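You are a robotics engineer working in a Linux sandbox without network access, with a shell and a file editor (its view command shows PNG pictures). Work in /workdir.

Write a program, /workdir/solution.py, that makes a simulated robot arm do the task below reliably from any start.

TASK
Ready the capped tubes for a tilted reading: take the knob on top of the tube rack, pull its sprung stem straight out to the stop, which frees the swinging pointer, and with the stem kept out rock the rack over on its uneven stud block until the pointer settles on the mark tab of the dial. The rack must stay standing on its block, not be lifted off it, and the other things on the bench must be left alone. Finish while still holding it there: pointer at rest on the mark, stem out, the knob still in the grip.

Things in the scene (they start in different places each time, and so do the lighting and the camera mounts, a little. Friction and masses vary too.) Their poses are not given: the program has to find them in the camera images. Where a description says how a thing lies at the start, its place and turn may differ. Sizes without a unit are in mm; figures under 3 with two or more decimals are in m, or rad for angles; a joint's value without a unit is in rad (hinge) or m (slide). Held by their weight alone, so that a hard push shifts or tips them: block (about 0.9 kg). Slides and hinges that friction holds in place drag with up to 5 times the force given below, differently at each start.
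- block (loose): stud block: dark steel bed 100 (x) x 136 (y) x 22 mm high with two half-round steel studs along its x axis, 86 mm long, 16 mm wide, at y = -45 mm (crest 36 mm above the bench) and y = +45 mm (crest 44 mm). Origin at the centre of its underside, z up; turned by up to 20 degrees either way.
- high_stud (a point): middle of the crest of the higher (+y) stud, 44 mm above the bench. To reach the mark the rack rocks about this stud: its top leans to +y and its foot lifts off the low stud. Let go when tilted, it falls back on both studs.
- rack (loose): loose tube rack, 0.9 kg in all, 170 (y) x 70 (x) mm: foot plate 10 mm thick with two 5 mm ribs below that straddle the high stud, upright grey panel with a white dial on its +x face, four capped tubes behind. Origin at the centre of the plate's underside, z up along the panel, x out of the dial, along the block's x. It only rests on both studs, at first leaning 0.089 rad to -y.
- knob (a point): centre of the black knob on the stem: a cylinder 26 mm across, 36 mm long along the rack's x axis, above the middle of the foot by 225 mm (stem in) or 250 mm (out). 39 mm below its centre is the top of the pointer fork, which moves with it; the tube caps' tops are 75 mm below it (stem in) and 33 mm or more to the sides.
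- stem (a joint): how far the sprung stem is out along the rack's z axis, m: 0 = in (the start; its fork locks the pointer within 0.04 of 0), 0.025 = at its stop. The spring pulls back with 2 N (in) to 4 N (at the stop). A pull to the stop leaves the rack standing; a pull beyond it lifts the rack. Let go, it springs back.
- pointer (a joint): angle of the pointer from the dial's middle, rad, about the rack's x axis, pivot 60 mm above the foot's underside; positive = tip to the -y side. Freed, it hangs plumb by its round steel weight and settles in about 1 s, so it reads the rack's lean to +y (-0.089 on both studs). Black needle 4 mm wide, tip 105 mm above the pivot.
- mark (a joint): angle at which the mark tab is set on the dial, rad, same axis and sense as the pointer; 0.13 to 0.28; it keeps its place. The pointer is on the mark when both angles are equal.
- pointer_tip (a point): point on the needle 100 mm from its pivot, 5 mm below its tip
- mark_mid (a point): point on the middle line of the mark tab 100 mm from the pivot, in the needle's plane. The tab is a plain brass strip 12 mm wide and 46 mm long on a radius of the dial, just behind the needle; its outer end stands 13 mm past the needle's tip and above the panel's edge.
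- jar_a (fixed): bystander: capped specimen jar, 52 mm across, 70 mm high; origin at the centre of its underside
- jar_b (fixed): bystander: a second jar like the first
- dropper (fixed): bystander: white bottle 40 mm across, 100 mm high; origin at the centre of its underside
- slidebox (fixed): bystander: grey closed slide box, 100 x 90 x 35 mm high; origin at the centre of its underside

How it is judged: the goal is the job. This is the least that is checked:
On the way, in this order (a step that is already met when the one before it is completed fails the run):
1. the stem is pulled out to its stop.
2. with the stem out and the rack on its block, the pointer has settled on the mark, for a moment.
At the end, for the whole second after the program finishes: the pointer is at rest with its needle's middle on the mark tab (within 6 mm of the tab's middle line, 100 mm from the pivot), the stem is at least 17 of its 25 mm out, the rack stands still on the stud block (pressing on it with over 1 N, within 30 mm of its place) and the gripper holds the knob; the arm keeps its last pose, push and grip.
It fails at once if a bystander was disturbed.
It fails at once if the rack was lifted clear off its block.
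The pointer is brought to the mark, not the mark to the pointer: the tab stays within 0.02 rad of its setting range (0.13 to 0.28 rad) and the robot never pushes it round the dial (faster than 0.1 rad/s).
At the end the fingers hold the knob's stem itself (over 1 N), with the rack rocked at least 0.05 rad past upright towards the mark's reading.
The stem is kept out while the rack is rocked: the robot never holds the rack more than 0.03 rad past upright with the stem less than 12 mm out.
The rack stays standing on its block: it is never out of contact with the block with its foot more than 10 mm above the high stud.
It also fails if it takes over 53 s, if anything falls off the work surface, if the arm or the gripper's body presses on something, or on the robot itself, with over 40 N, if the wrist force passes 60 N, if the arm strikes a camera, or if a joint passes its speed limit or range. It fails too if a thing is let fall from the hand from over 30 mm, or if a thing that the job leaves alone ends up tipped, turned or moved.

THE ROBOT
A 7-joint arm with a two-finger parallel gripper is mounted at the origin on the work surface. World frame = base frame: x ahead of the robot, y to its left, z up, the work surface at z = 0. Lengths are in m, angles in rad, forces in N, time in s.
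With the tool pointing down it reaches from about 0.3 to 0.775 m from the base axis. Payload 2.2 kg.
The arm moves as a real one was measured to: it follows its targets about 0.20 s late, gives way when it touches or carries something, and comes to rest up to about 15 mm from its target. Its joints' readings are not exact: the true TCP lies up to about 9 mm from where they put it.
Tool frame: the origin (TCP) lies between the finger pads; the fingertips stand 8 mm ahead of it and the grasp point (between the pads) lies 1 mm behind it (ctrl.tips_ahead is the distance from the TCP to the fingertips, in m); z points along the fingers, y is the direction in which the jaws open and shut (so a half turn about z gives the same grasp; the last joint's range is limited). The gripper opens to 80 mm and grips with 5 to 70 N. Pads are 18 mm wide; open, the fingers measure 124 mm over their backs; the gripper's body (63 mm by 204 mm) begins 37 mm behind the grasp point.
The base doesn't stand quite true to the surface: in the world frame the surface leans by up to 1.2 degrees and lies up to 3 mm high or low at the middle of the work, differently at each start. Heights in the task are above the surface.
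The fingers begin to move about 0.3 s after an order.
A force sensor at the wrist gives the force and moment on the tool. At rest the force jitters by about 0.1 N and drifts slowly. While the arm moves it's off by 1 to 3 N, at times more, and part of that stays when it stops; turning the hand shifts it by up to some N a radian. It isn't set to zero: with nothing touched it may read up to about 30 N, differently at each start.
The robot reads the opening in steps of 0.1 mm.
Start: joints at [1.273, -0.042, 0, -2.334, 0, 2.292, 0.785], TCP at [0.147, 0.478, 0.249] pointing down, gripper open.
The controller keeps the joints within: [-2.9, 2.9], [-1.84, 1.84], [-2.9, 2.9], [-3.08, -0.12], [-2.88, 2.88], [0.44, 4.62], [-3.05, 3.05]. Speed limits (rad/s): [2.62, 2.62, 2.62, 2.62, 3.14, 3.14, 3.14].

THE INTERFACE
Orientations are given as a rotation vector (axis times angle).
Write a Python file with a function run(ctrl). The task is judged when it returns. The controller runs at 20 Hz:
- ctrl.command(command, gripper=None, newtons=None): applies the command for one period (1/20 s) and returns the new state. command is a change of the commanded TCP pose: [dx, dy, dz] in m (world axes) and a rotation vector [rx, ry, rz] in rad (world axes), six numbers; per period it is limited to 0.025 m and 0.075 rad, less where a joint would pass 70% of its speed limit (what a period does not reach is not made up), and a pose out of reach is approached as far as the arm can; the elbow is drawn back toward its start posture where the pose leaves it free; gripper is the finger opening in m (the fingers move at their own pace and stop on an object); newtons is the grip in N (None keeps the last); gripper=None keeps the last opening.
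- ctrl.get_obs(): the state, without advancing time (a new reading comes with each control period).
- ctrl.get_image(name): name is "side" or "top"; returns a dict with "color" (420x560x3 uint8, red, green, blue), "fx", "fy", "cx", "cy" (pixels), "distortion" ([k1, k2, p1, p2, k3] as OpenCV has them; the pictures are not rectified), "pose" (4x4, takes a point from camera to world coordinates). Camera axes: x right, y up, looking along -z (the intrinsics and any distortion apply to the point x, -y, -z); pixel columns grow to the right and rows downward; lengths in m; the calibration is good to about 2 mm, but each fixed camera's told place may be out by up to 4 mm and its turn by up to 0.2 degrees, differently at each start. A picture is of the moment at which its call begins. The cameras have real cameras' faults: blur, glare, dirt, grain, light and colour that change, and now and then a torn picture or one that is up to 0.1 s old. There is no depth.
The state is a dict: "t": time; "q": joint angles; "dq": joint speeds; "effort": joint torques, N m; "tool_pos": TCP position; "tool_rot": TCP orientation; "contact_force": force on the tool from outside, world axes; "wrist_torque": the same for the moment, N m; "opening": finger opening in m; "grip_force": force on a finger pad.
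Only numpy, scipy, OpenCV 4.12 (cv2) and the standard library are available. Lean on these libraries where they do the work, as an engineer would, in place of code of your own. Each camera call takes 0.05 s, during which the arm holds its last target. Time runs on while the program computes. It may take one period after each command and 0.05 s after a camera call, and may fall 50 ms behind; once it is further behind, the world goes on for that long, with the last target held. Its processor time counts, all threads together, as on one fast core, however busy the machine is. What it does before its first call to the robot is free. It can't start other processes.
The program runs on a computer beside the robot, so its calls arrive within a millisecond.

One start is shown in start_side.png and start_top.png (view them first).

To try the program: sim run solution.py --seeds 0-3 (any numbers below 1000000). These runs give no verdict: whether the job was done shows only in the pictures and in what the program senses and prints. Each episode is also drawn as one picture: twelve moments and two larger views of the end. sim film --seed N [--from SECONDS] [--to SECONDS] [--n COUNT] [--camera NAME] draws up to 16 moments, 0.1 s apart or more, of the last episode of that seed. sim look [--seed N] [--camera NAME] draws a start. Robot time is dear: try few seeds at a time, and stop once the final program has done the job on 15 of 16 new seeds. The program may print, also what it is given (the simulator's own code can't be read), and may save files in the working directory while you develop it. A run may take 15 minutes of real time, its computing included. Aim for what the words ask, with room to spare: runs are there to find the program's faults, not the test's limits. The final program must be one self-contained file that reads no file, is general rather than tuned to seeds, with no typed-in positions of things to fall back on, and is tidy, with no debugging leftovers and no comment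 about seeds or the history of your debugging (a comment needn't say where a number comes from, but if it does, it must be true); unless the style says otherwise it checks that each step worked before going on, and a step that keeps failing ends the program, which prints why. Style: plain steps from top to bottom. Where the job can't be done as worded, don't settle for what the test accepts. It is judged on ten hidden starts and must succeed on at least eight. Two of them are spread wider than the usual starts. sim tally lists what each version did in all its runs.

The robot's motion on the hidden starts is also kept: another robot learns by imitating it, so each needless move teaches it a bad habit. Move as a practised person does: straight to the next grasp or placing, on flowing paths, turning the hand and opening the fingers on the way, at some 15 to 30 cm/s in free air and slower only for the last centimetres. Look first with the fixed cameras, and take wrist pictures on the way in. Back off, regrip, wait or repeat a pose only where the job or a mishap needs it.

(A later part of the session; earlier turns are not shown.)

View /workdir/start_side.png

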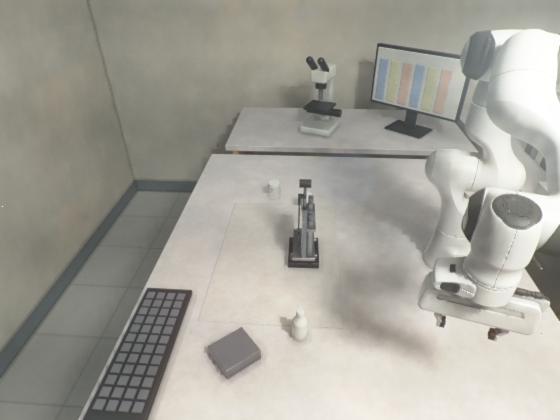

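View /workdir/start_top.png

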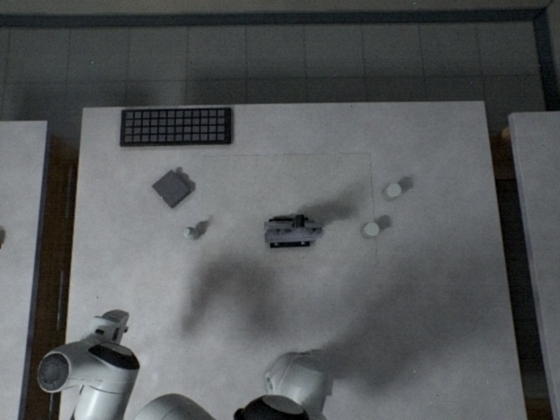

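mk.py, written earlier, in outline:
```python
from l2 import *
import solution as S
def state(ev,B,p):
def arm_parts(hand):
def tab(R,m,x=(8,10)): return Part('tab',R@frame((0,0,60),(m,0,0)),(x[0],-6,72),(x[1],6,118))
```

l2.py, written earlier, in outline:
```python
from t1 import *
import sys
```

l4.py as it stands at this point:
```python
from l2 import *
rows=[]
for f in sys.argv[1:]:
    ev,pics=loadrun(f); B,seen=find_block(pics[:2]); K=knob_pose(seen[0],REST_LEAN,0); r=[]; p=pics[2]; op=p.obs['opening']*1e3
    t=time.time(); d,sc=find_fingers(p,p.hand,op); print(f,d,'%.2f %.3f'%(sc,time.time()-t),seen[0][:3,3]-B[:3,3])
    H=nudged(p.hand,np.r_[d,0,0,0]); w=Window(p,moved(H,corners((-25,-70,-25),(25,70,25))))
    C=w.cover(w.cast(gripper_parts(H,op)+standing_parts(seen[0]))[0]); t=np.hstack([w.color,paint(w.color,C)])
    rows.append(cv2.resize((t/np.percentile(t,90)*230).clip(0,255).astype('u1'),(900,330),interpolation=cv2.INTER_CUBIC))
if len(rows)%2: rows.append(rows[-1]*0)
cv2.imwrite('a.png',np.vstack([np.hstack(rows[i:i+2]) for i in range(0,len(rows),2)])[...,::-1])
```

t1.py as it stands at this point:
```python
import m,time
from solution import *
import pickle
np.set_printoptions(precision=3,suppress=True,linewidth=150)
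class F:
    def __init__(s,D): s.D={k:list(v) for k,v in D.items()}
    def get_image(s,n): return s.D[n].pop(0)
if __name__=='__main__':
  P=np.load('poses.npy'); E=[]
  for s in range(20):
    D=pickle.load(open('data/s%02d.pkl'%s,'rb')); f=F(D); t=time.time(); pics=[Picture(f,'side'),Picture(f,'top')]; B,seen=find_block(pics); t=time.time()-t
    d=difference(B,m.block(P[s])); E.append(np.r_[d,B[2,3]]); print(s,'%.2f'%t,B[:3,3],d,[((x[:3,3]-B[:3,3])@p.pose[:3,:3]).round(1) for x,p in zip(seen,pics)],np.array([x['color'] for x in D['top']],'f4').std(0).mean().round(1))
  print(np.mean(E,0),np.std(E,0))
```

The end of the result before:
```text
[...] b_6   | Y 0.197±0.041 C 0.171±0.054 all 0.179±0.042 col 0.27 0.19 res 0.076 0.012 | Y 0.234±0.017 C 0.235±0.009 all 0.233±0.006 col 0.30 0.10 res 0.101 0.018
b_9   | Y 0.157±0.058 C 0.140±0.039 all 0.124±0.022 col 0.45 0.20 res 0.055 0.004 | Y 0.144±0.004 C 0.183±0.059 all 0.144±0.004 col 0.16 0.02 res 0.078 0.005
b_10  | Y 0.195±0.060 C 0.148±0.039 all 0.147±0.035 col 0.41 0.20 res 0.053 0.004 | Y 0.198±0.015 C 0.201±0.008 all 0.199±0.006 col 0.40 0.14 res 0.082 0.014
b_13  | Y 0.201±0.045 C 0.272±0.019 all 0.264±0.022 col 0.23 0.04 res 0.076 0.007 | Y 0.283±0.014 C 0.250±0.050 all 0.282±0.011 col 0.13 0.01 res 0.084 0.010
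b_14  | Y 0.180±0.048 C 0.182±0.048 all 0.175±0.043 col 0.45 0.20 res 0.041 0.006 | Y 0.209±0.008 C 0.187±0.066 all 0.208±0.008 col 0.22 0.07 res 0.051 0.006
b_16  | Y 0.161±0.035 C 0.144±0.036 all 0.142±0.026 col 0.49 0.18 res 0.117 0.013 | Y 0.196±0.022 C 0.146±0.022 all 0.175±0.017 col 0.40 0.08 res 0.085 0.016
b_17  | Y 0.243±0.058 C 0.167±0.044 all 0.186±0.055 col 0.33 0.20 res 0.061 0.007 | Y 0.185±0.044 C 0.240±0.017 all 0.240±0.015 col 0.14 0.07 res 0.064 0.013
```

```bash
cd /workdir; cat > mk3.py <<'E'
from mk import *
from multiprocessing import Pool
MS=np.arange(.11,.301,.015)
Q=dict(tx0=9.5,tx1=11.5,nx0=16,nx1=18,blur=.95,sharp=0.,cb=1.2,dial=0,dz=139,colr=7,colh=153,ph=139,pt=6.4)
def prep(f):
    if f[0]=='s':
        D=pickle.load(open('data/%s.pkl'%f,'rb')); ff=F(D); pics=[Camera(ff,'side',.65),Camera(ff,'top',.95)]; B=find_block(pics); ps=[pics[1]]
    else: ev,pics,B=loadrun(f); ps=[pics[1],pics[-1]]
    o=[]
    for i,p in enumerate(ps):
        l,s,hand=state(ev,B,p) if i else (REST_LEAN,0,None)
        R,st,extra,w=fitrack(p,B,l,s,hand); w=Window(p,moved(R,corners((-10,-50,135),(28,10,178))),4); o.append((w,extra,R,s,l-st[3] if s else 0))
    return o
def curves(w,extra,R,s,l,q):
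    parts=[]
    for p in rack_parts(R,s,l):
        if p.name=='needle': p=p._replace(low=(q['nx0'],-2,0),high=(q['nx1'],2,105))
        if p.name=='collar': p=p._replace(low=(-q['colr'],-q['colr'],130),high=(q['colr'],q['colr'],q['colh']))
        if p.name=='panel': p=p._replace(high=(q['pt'],84,q['ph']))
        parts.append(p)
    scene=w.cast(extra+parts); T=faces_of('tab'); w.camera.blur=q['blur']
    cov=[w.cover(w.cast([tab(R,m,(q['tx0'],q['tx1']))],scene)[0]) for m in MS]
    anyt=np.max([c[...,T].sum(2) for c in cov],0); bare=np.min(cov,0)
    white=np.percentile(w.color.reshape(-1,3),85,axis=0); im=w.color/white
    M=np.array([[1/3,1/3,1/3],[.6,.4,-1]]).T; im=np.float32(im@M)
    bench=backdrop(im,bare,2.5)
    free=cov[0][...,faces_of('wrist')].sum(2)<.05
    if not hasattr(w,'near'): near=cv2.GaussianBlur(np.float32(anyt>.08),(0,0),1.5); w.near=np.minimum(near*3,1)
    wt=((w.near+.05)*free); sel=wt>0; wt=wt[sel]; out=[];cols=[];ims=[]
    for ch,(mu,sd,tmu,tsd,sg) in enumerate([(.4,.3,.3,.13,.05),(0,.025,.09,.04,.012)]):
        cost=[];cl=[];res=[];mi=[]
        for c in cov:
            c=cv2.GaussianBlur(c,(0,0),q['cb']) if ch else c+q['sharp']*(c-cv2.GaussianBlur(c,(0,0),1.3))
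            Af=np.dstack([np.delete(c,[0]+T,2),c[...,T].sum(2)]).astype(float); bg=c[...,0]*bench[...,ch]; A=Af[sel]; y=(im[...,ch]-bg)[sel]
            m0=np.full(A.shape[1],float(mu)); s0=np.full(A.shape[1],sd); m0[-1]=tmu; s0[-1]=tsd
            if ch==0:
                d=[k-1 for k in faces_of('needle','knob','prong','fork','collar')]; m0[d]=.13; s0[d]=.12
            W=wt/sg**2/4
            for it in range(2):
                H=(A.T*W)@A+np.diag(s0**-2.); k=m0+np.linalg.solve(H,(A.T*W)@(y-A@m0)); r=y-A@k; W=wt/(sg**2+r*r/4)/4
            cost.append(np.sum(wt*4*np.log1p(r*r/sg**2/4))/4+np.sum(((k-m0)/s0)**2)); cl.append(k[-1]); mi.append(Af@k+bg)
        out.append(cost); cols.append(cl); ims.append(mi)
    out=np.array(out); b=out.sum(0).argmin()
    return out,[cols[0][b],cols[1][b]],np.hstack([im[...,0],ims[0][b],im[...,1]*5+.4,ims[1][b]*5+.4])
def est(c):
    f=np.linspace(.13,.28,200); p=np.exp(-np.interp(f,MS,c-c.min())/2); p/=p.sum(); m=p@f; return '%.3f±%.3f'%(m,np.sqrt(p@(f-m)**2))
N=['b_%d'%i for i in (0,1,2,3,5,6,9,10,13,14,16,17)]+['s%02d'%i for i in (4,7,8,11,12,15,18,19)]
P=[prep(f) for f in N]
for o in P:
    for a in o: curves(*a,Q)
def tot(q): return sum(curves(*a,q)[0].sum(0).min() for o in P for a in o)
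if __name__=='__main__':
  st=dict(tx0=.7,tx1=.7,nx0=.7,nx1=.7,blur=.1,sharp=.3,cb=.3,colr=.7,colh=2,ph=2,pt=.7); cur=tot(Q)
  with Pool(4) as pool:
    for it in range(int(sys.argv[1])):
      for k,h in st.items():
        c=[{**Q,k:round(Q[k]+j*h,2)} for j in(-2,-1,1,2)]; c=[q for q in c if q['tx1']>q['tx0']+.5 and q['nx1']>q['nx0']+.5]; v=pool.map(tot,c)
        if min(v)<cur-1: cur=min(v); Q=c[np.argmin(v)]
      print(cur,Q,flush=True)
  rows=[]
  for f,o in zip(N,P):
    t='%-5s'%f; r=[]
    for a in o:
        c,cols,im=curves(*a,Q); t+=' | Y %s C %s all %s col %.2f %.2f'%(est(c[0]),est(c[1]),est(c.sum(0)),*cols)
        r.append(cv2.resize((im*230).clip(0,255).astype('u1'),(880,160),interpolation=cv2.INTER_CUBIC))
    print(t)
    if len(r)==2: rows.append(np.hstack(r))
  cv2.imwrite('a.png',np.vstack(rows))
E
time python3 mk3.py 3
```

View /workdir/a.png

```text
3147.0037515437816 {'tx0': 8.1, 'tx1': 10.8, 'nx0': 16, 'nx1': 17.3, 'blur': 0.75, 'sharp': 0.0, 'cb': 1.5, 'dial': 0, 'dz': 139, 'colr': 5.6, 'colh': 153, 'ph': 139, 'pt': 6.4}
3147.0037515437816 {'tx0': 8.1, 'tx1': 10.8, 'nx0': 16, 'nx1': 17.3, 'blur': 0.75, 'sharp': 0.0, 'cb': 1.5, 'dial': 0, 'dz': 139, 'colr': 5.6, 'colh': 153, 'ph': 139, 'pt': 6.4}
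3147.0037515437816 {'tx0': 8.1, 'tx1': 10.8, 'nx0': 16, 'nx1': 17.3, 'blur': 0.75, 'sharp': 0.0, 'cb': 1.5, 'dial': 0, 'dz': 139, 'colr': 5.6, 'colh': 153, 'ph': 139, 'pt': 6.4}
b_0   | Y 0.213±0.019 C 0.194±0.012 all 0.200±0.011 col 0.52 0.16 | Y 0.210±0.006 C 0.216±0.010 all 0.212±0.005 col 0.38 0.13
b_1   | Y 0.190±0.043 C 0.209±0.037 all 0.199±0.039 col 0.42 0.09 | Y 0.193±0.034 C 0.207±0.014 all 0.208±0.013 col 0.52 0.12
b_2   | Y 0.172±0.029 C 0.169±0.026 all 0.163±0.021 col 0.30 0.09 | Y 0.145±0.008 C 0.149±0.011 all 0.145±0.007 col 0.22 0.08
b_3   | Y 0.178±0.028 C 0.199±0.041 all 0.178±0.028 col 0.30 0.09 | Y 0.161±0.022 C 0.214±0.030 all 0.178±0.024 col 0.17 0.03
b_5   | Y 0.155±0.014 C 0.173±0.032 all 0.154±0.014 col 0.29 0.06 | Y 0.164±0.006 C 0.253±0.034 all 0.165±0.006 col 0.27 0.01
b_6   | Y 0.218±0.023 C 0.196±0.038 all 0.214±0.021 col 0.18 0.07 | Y 0.232±0.010 C 0.232±0.010 all 0.232±0.006 col 0.31 0.12
b_9   | Y 0.139±0.008 C 0.171±0.035 all 0.138±0.008 col 0.30 0.09 | Y 0.148±0.006 C 0.187±0.040 all 0.147±0.006 col 0.22 0.02
b_10  | Y 0.155±0.015 C 0.226±0.037 all 0.159±0.017 col 0.29 0.10 | Y 0.196±0.007 C 0.210±0.014 all 0.199±0.005 col 0.40 0.18
b_13  | Y 0.197±0.032 C 0.252±0.021 all 0.238±0.023 col 0.25 0.04 | Y 0.252±0.044 C 0.253±0.025 all 0.274±0.011 col 0.21 0.02
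b_14  | Y 0.188±0.034 C 0.200±0.042 all 0.187±0.034 col 0.30 0.09 | Y 0.201±0.007 C 0.197±0.044 all 0.200±0.007 col 0.25 0.03
b_16  | Y 0.169±0.025 C 0.171±0.031 all 0.161±0.021 col 0.36 0.10 | Y 0.208±0.021 C 0.150±0.015 all 0.176±0.017 col 0.38 0.09
b_17  | Y 0.221±0.038 C 0.183±0.035 all 0.199±0.036 col 0.29 0.08 | Y 0.172±0.032 C 0.233±0.013 all 0.233±0.012 col 0.32 0.10
s04   | Y 0.265±0.010 C 0.261±0.014 all 0.267±0.009 col 0.31 0.12
s07   | Y 0.244±0.004 C 0.232±0.018 all 0.243±0.004 col 0.24 0.07
s08   | Y 0.176±0.025 C 0.201±0.023 all 0.189±0.017 col 0.50 0.13
s11   | Y 0.255±0.022 C 0.269±0.014 all 0.272±0.008 col 0.58 0.09
s12   | Y 0.276±0.004 C 0.262±0.014 all 0.276±0.004 col 0.27 0.10
s15   | Y 0.211±0.010 C 0.187±0.034 all 0.209±0.009 col 0.24 0.05
s18   | Y 0.216±0.031 C 0.198±0.021 all 0.207±0.018 col 0.53 0.10
s19   | Y 0.191±0.009 C 0.183±0.024 all 0.189±0.008 col 0.25 0.10

real	0m32.063s
user	1m34.011s
sys	0m0.428s
```

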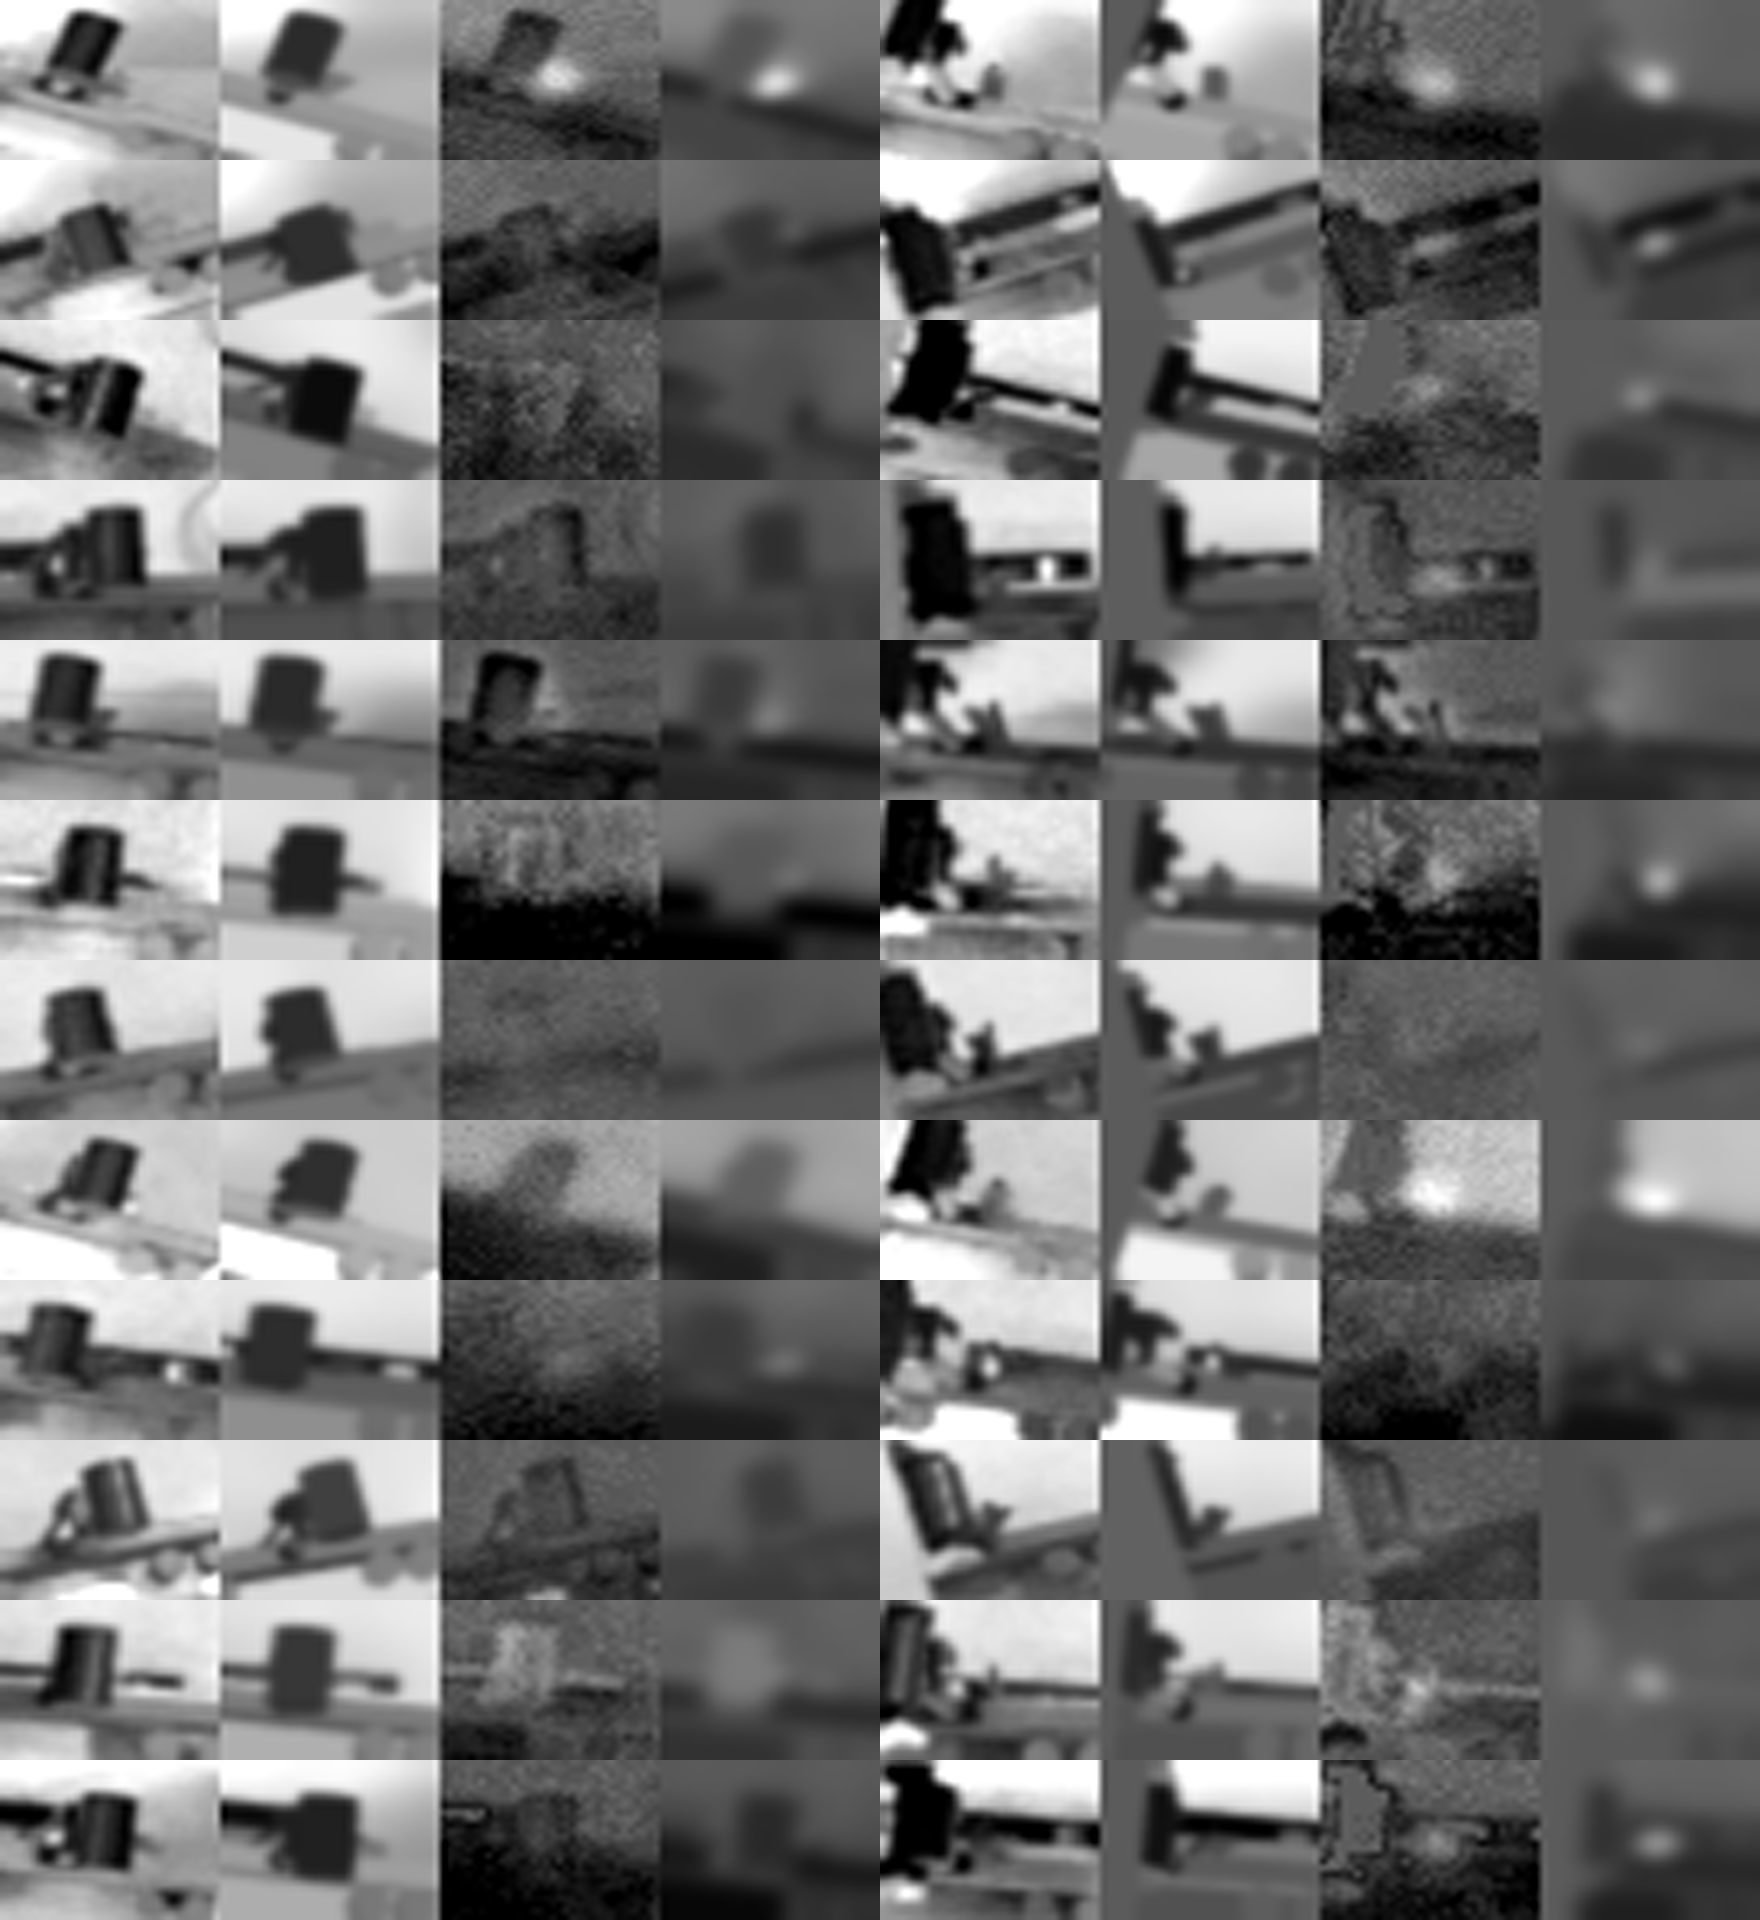

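```bash
cd /workdir; cat > l4.py <<'E'
from l2 import *
rows=[]
for f in sys.argv[1:]:
    ev,pics,B=loadrun(f); p=pics[2]; op=p.obs['opening']*1e3; p.shots=p.shots[[len(p.raw)-1]]
    d,sc=find_fingers(p,p.hand,op); print(f,d,'%.2f'%sc)
    H=nudged(p.hand,np.r_[d,0,0,0]); w=Window(p,moved(H,corners((-25,-70,-25),(25,70,25))))
    C=w.cover(w.cast(gripper_parts(H,op)+standing_parts(B))[0]); t=np.hstack([w.color,paint(w.color,C)])
    rows.append(cv2.resize((t/np.percentile(t,90)*230).clip(0,255).astype('u1'),(900,300),interpolation=cv2.INTER_CUBIC))
if len(rows)%2: rows.append(rows[-1]*0)
cv2.imwrite('a.png',np.vstack([np.hstack(rows[i:i+2]) for i in range(0,len(rows),2)])[...,::-1])
E
python3 l4.py b_{0,1,2,3,5,6,9,10,13,14,16,17}
```

View /workdir/a.png

```text
b_0 [-3.6  4.4 -6.6] 0.80
b_1 [-7.4 -1.5  1.2] 0.71
b_2 [-2.4 -0.8  0.7] 0.77
b_3 [-4.0 -2.8  3.5] 0.64
b_5 [-4.9  2.3 -4.0] 0.78
b_6 [-6.9  0.7 -1.6] 0.57
b_9 [-0.3  2.1 -3.0] 0.70
b_10 [-5.3  2.4 -3.8] 0.77
b_13 [-1.5  1.0 -1.6] 0.72
b_14 [-3.3 -0.3 -0.0] 0.40
b_16 [-6.5  0.6 -1.3] 0.44
b_17 [-6.9 -2.1  1.8] 0.62
```

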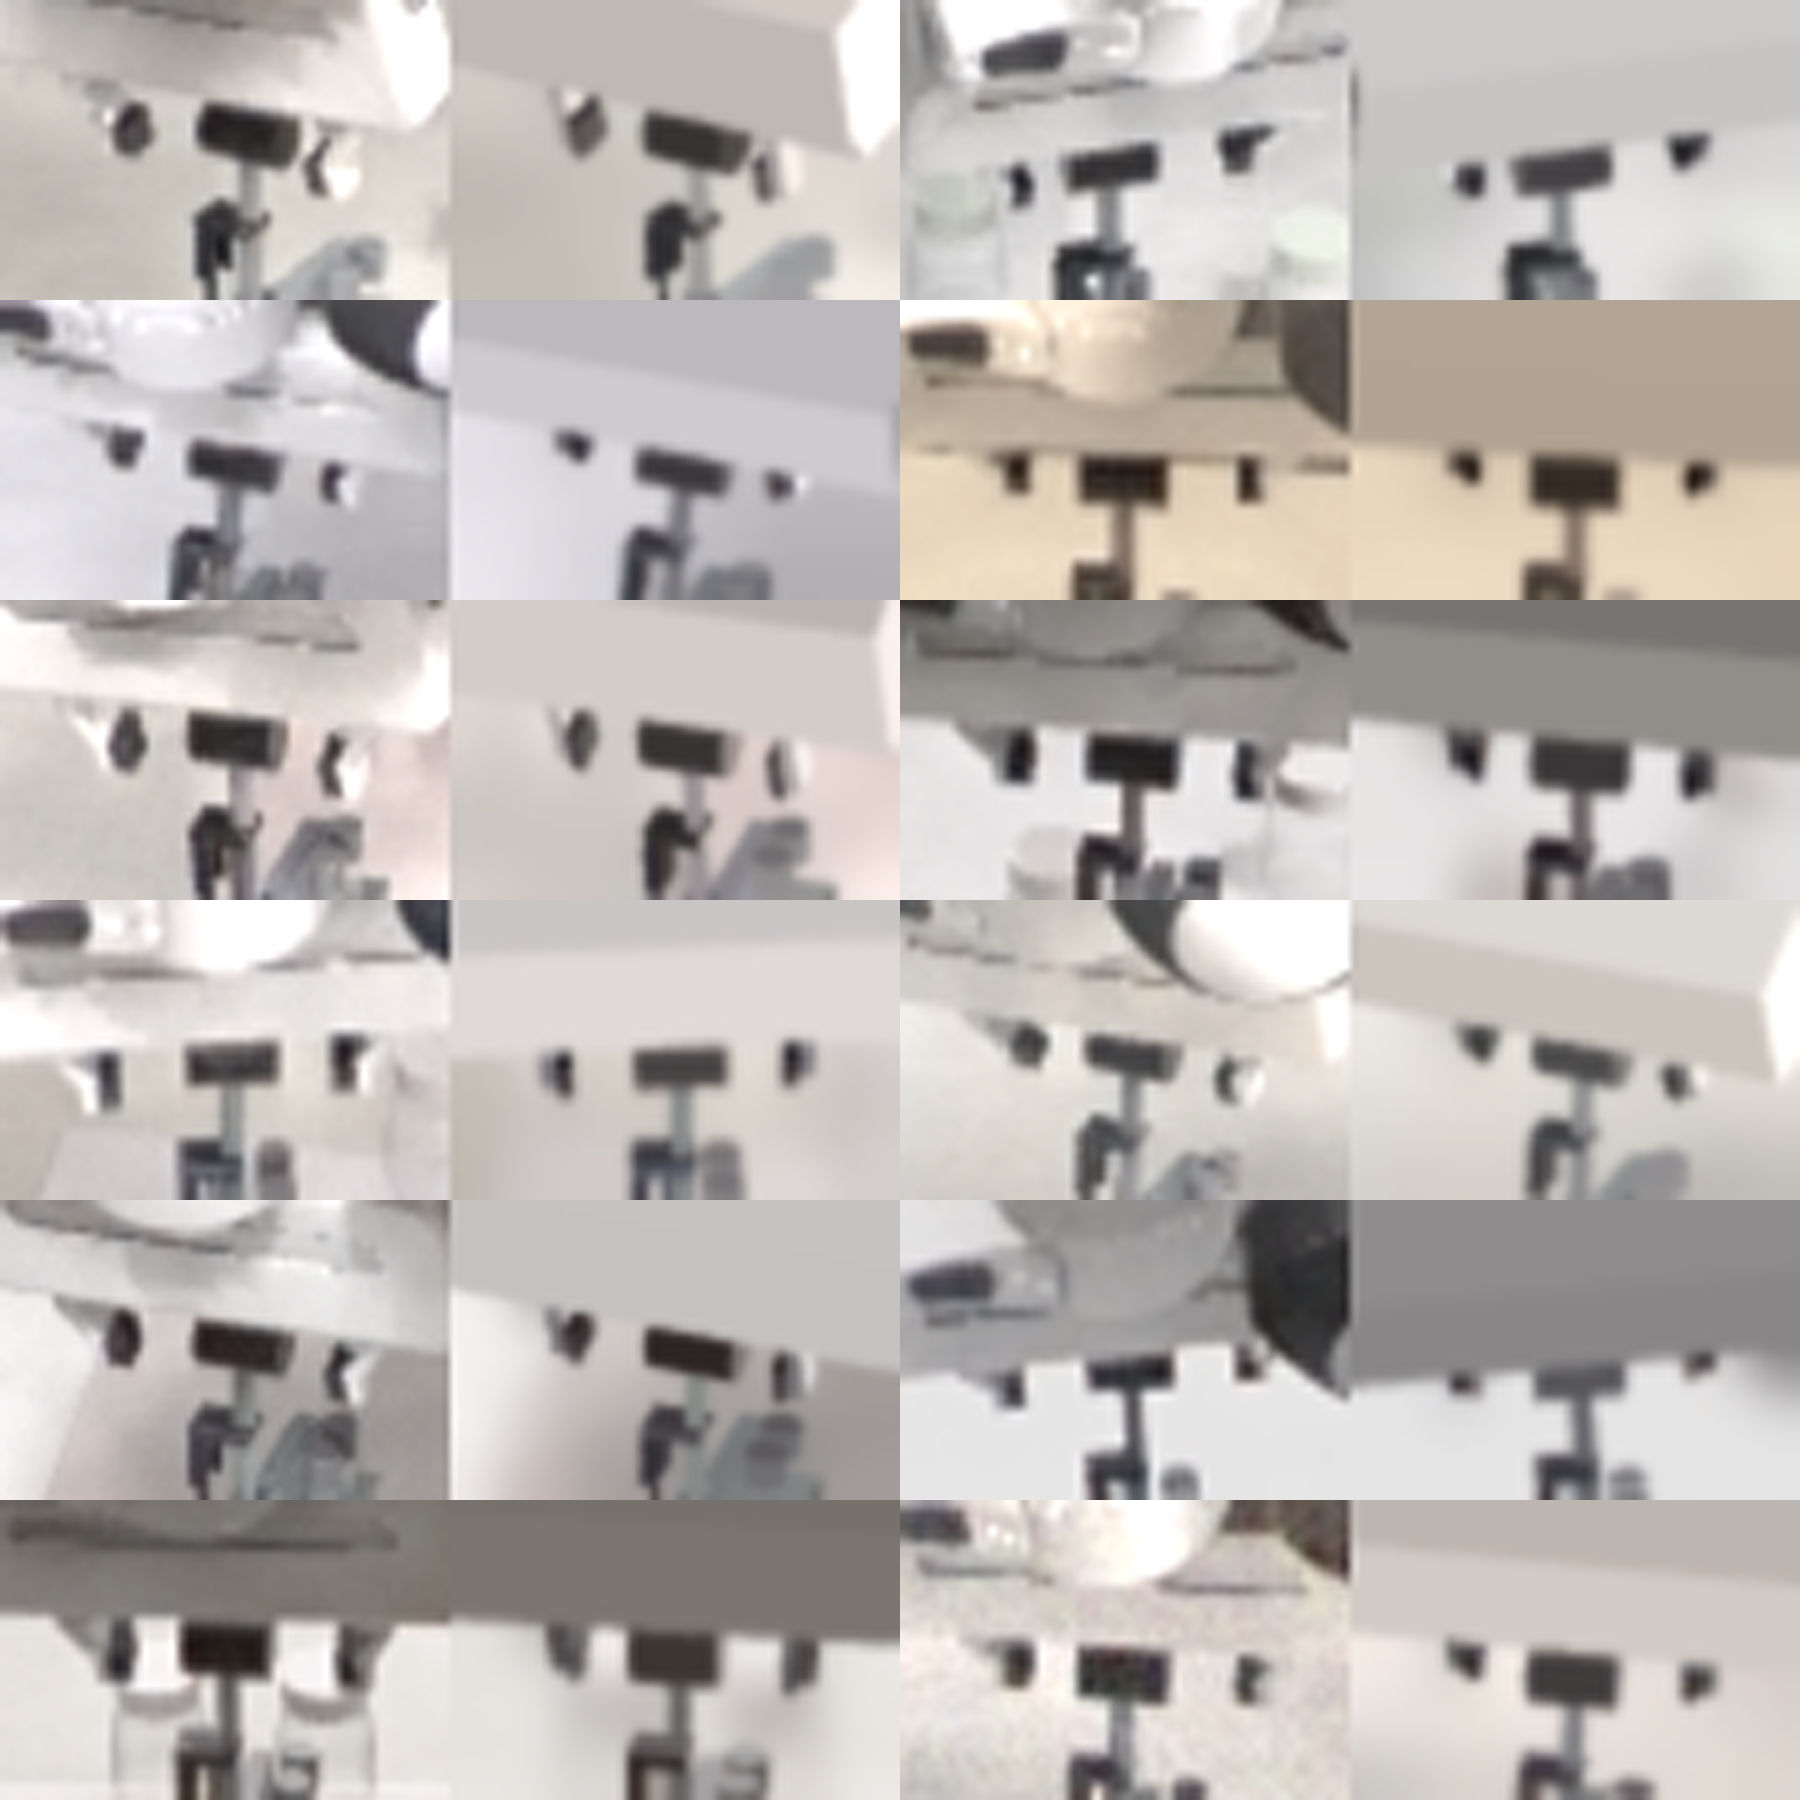

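```bash
cd /workdir; cat > st.py <<'E'
from mk import *
def stem_by_vision(p,B,l,s,hand):
    R,st,extra,w=fitrack(p,B,l,s,hand); w=Window(p,moved(R,corners((-25,-40,125),(30,40,222))),4); S=np.arange(17,29.1,1); e=[]
    best=None
    for dz in np.arange(-3,3.1,1):
      for x in S:
        R2=R@frame((0,0,dz)); C=w.cover(w.cast(extra+rack_parts(R2,x,l)+[tab(R2,.2)])[0]); ok=C[...,faces_of('wrist')].sum(2)<.05
        c=np.mean(np.abs(w.grey-paint(w.grey,C))[ok])
        if best is None or c<best[0]: best=(c,x,dz)
    return best[1],best[2]
if __name__=='__main__':
  for f in sys.argv[1:]:
    ev,pics,B=loadrun(f); C=[e for e in ev if e[0]=='cmd']; f0=np.mean([e[3]['contact_force'] for e in C if e[1]=='close'][-8:-3],0); t=[]
    for e in C:
        if e[1] in('pull_out','rock'):
            class P: hand=frame(e[3]['tool_pos']*1e3,e[3]['tool_rot'])
            l,s,_=state(ev,B,P)
            if s>21 and l<-.07: t.append('%.1f/%.1f'%(s,(f0-e[3]['contact_force'])@rack_pose(B,l)[:3,2]))
    print(f,' '.join(t[::2]))
    print('    ',[(round(state(ev,B,p)[1],1),stem_by_vision(p,B,*state(ev,B,p))) for p in pics[-3:-1]])
E
python3 st.py b_{0,1,2,3,5,6,9,10,13,14,16,17} | sed 's/np.float64//g'
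cat > kn.py <<'E'
from t1 import *
import glob
for f in sorted(glob.glob('data/s*')):
    D=pickle.load(open(f,'rb')); ff=F(D); cams=[Camera(ff,'side',.65),Camera(ff,'top',.95)]
    x, y = np.meshgrid(np.arange(300, 820, 4.0), np.arange(-340, 340, 4.0)); knob = knob_pose(np.eye(4), REST_LEAN, 0)[:3, 3]; R=[]
    for c in cams:
        light = np.log(c.crop().mean(axis=2) + 5)
        blob = cv2.GaussianBlur(light, (0, 0), 7) - cv2.GaussianBlur(light, (0, 0), 2.5)
        body = cv2.blur(cv2.morphologyEx(light, cv2.MORPH_BLACKHAT, np.ones((61, 61), np.uint8)), (21, 21))
        for r, o in ((blob, knob), (body, (0, 0, 60))): R.append(cv2.remap(r, np.float32(c.project(np.dstack([x, y, 0 * x]) + o)), None, cv2.INTER_LINEAR).clip(0))
    s=np.prod(R,0); b=s.argmax(); far=np.hypot(x-x.flat[b],y-y.flat[b])>20; b2=(s*far).argmax()
    print(f,np.array([r.flat[b] for r in R]),'ratio %.1f'%(s.max()/s.flat[b2]),x.flat[b2]-x.flat[b],y.flat[b2]-y.flat[b],np.array([d['color'].mean() for d in D['top']]).round(0))
E
python3 kn.py
```

```text
b_0 21.0/4.3 23.0/4.2 23.8/4.4 24.5/4.8 25.4/4.6 25.5/6.5 25.5/6.0 25.5/5.7 25.5/6.4 25.5/6.8 25.5/6.2
     [((25.5), ((27.0), (-1.0))), ((23.6), ((24.0), (0.0)))]
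b_1 22.1/4.5 23.8/4.7 24.6/4.6 25.0/4.7 25.6/4.4 26.1/5.7 26.1/5.5 26.0/5.0 25.8/5.2
     [((26.1), ((25.0), (0.0))), ((23.1), ((25.0), (-2.0)))]
b_2 21.4/4.0 23.5/4.5 24.3/4.8 25.2/5.0 25.3/5.2 25.5/5.7 25.9/4.7 25.9/5.6
     [((24.9), ((23.0), (1.0))), ((24.5), ((27.0), (-1.0)))]
b_3 21.8/4.0 23.9/4.1 24.9/4.4 25.4/4.4 26.1/5.5 26.1/5.3 26.0/5.4 25.9/6.2 25.3/6.3
     [((26.1), ((26.0), (-1.0))), ((24.0), ((25.0), (-2.0)))]
b_5 21.5/3.9 23.4/4.1 23.9/4.4 23.9/4.8 24.2/4.7 25.6/5.8 25.6/5.4 25.7/6.6 25.7/7.6 25.9/8.4 26.0/7.3
     [((25.4), ((28.0), (-2.0))), ((25.3), ((29.0), (-2.0)))]
b_6 21.0/4.2 23.2/4.8 24.0/4.9 24.8/4.9 24.9/4.8 24.8/4.9 24.8/4.9 24.9/4.6
     [((24.5), ((24.0), (1.0))), ((23.2), ((25.0), (-1.0)))]
b_9 22.2/4.4 23.7/5.0 24.6/4.9 24.6/5.2 24.6/4.9 24.6/5.1 24.7/4.9
     [((24.2), ((27.0), (-3.0))), ((23.1), ((25.0), (-3.0)))]
b_10 21.5/3.7 23.4/4.4 24.0/4.3 24.3/4.4 24.8/4.5 25.4/4.4 25.5/5.9 25.5/5.2 25.5/5.5 25.4/5.5 25.4/6.1 25.4/6.4
     [((25.5), ((27.0), (-1.0))), ((24.2), ((27.0), (0.0)))]
b_13 21.2/4.8 23.3/4.4 23.9/4.4 24.1/4.8 25.7/5.8 25.7/5.2 25.6/4.6 25.6/6.4 25.5/7.2 25.4/6.9
     [((25.1), ((27.0), (-2.0))), ((23.4), ((28.0), (-3.0)))]
b_14 21.9/3.3 23.4/4.4 23.8/4.7 24.1/4.7 24.5/4.7 25.2/4.6 26.0/5.1 25.9/4.4 25.9/5.2 25.9/5.4 25.9/5.1 25.9/4.8
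     [((26.1), ((25.0), (1.0))), ((22.7), ((27.0), (-1.0)))]
b_16 22.1/4.5 23.3/4.8 23.8/5.1 25.4/4.7 25.3/4.4 25.3/5.1 25.3/6.1 25.0/6.5
     [((24.6), ((26.0), (-1.0))), ((24.5), ((26.0), (0.0)))]
b_17 21.5/4.2 23.7/4.2 24.6/4.5 25.0/4.6 25.6/5.0 25.9/6.5 25.8/5.5 25.7/5.1 25.7/5.0 25.6/4.2
     [((25.8), ((25.0), (1.0))), ((22.8), ((27.0), (-3.0)))]
data/s00.pkl [0.586 0.418 0.797 0.401] ratio 2.6 20.0 -4.0 [105. 105. 105. 105. 105. 105. 105. 105.]
data/s01.pkl [0.418 0.852 0.607 0.758] ratio 4.0 -8.0 20.0 [116. 116. 116. 116. 116. 116. 116. 116.]
data/s02.pkl [0.291 0.602 0.852 1.088] ratio 1.4 4.0 20.0 [79. 79. 79. 79. 79. 79. 79. 79.]
data/s03.pkl [0.48  0.588 0.597 1.091] ratio 1.9 -4.0 20.0 [93. 93. 93. 93. 93. 93. 93. 93.]
data/s04.pkl [0.582 0.479 0.762 0.449] ratio 1.7 20.0 -8.0 [92. 91. 91. 92. 92. 92. 92. 91.]
data/s05.pkl [0.577 0.456 0.765 0.58 ] ratio 2.4 -20.0 4.0 [120. 120. 120. 120. 120. 120. 120. 120.]
data/s06.pkl [0.685 0.346 0.837 0.629] ratio 3.3 -64.0 20.0 [93. 94. 94. 94. 93. 93. 94. 94.]
data/s07.pkl [0.446 0.715 0.727 1.04 ] ratio 3.5 20.0 -4.0 [93. 93. 93. 93. 93. 93. 93. 93.]
data/s08.pkl [0.632 0.698 1.139 0.853] ratio 4.7 -20.0 -4.0 [67. 67. 67. 67. 67. 67. 67. 67.]
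data/s09.pkl [0.301 0.76  0.627 0.652] ratio 4.0 -20.0 4.0 [157. 157. 158. 157. 158. 157. 158. 158.]
data/s10.pkl [0.503 0.447 0.573 0.443] ratio 2.4 16.0 -16.0 [116. 116. 116. 116. 116. 116. 116. 116.]
data/s11.pkl [0.549 0.487 0.357 0.356] ratio 3.3 -4.0 20.0 [181. 181. 180. 178. 179. 180. 181. 180.]
data/s12.pkl [0.783 0.772 0.619 0.829] ratio 4.3 -20.0 4.0 [113. 113. 113. 113. 113. 113. 113. 113.]
data/s13.pkl [0.521 0.544 0.624 0.638] ratio 3.3 -16.0 -16.0 [80. 80. 80. 80. 80. 80. 80. 80.]
data/s14.pkl [0.631 0.563 0.571 0.732] ratio 8.4 -16.0 16.0 [97. 96. 95. 95. 96. 97. 96. 95.]
data/s15.pkl [0.143 0.967 0.515 1.29 ] ratio 1.7 20.0 -12.0 [96. 96. 96. 96. 96. 96. 96. 96.]
data/s16.pkl [0.754 0.467 0.768 0.632] ratio 10.1 -8.0 20.0 [106. 106. 106. 106. 106. 106. 106. 106.]
data/s17.pkl [0.514 0.514 0.797 0.909] ratio 2.3 4.0 68.0 [104. 104. 104. 105. 104. 104. 104. 104.]
data/s18.pkl [0.544 0.475 0.522 0.87 ] ratio 3.9 20.0 -4.0 [163. 163. 163. 163. 163. 163. 163. 163.]
data/s19.pkl [0.605 0.751 0.688 0.894] ratio 2.3 -8.0 64.0 [85. 85. 85. 85. 85. 85. 85. 85.]
```

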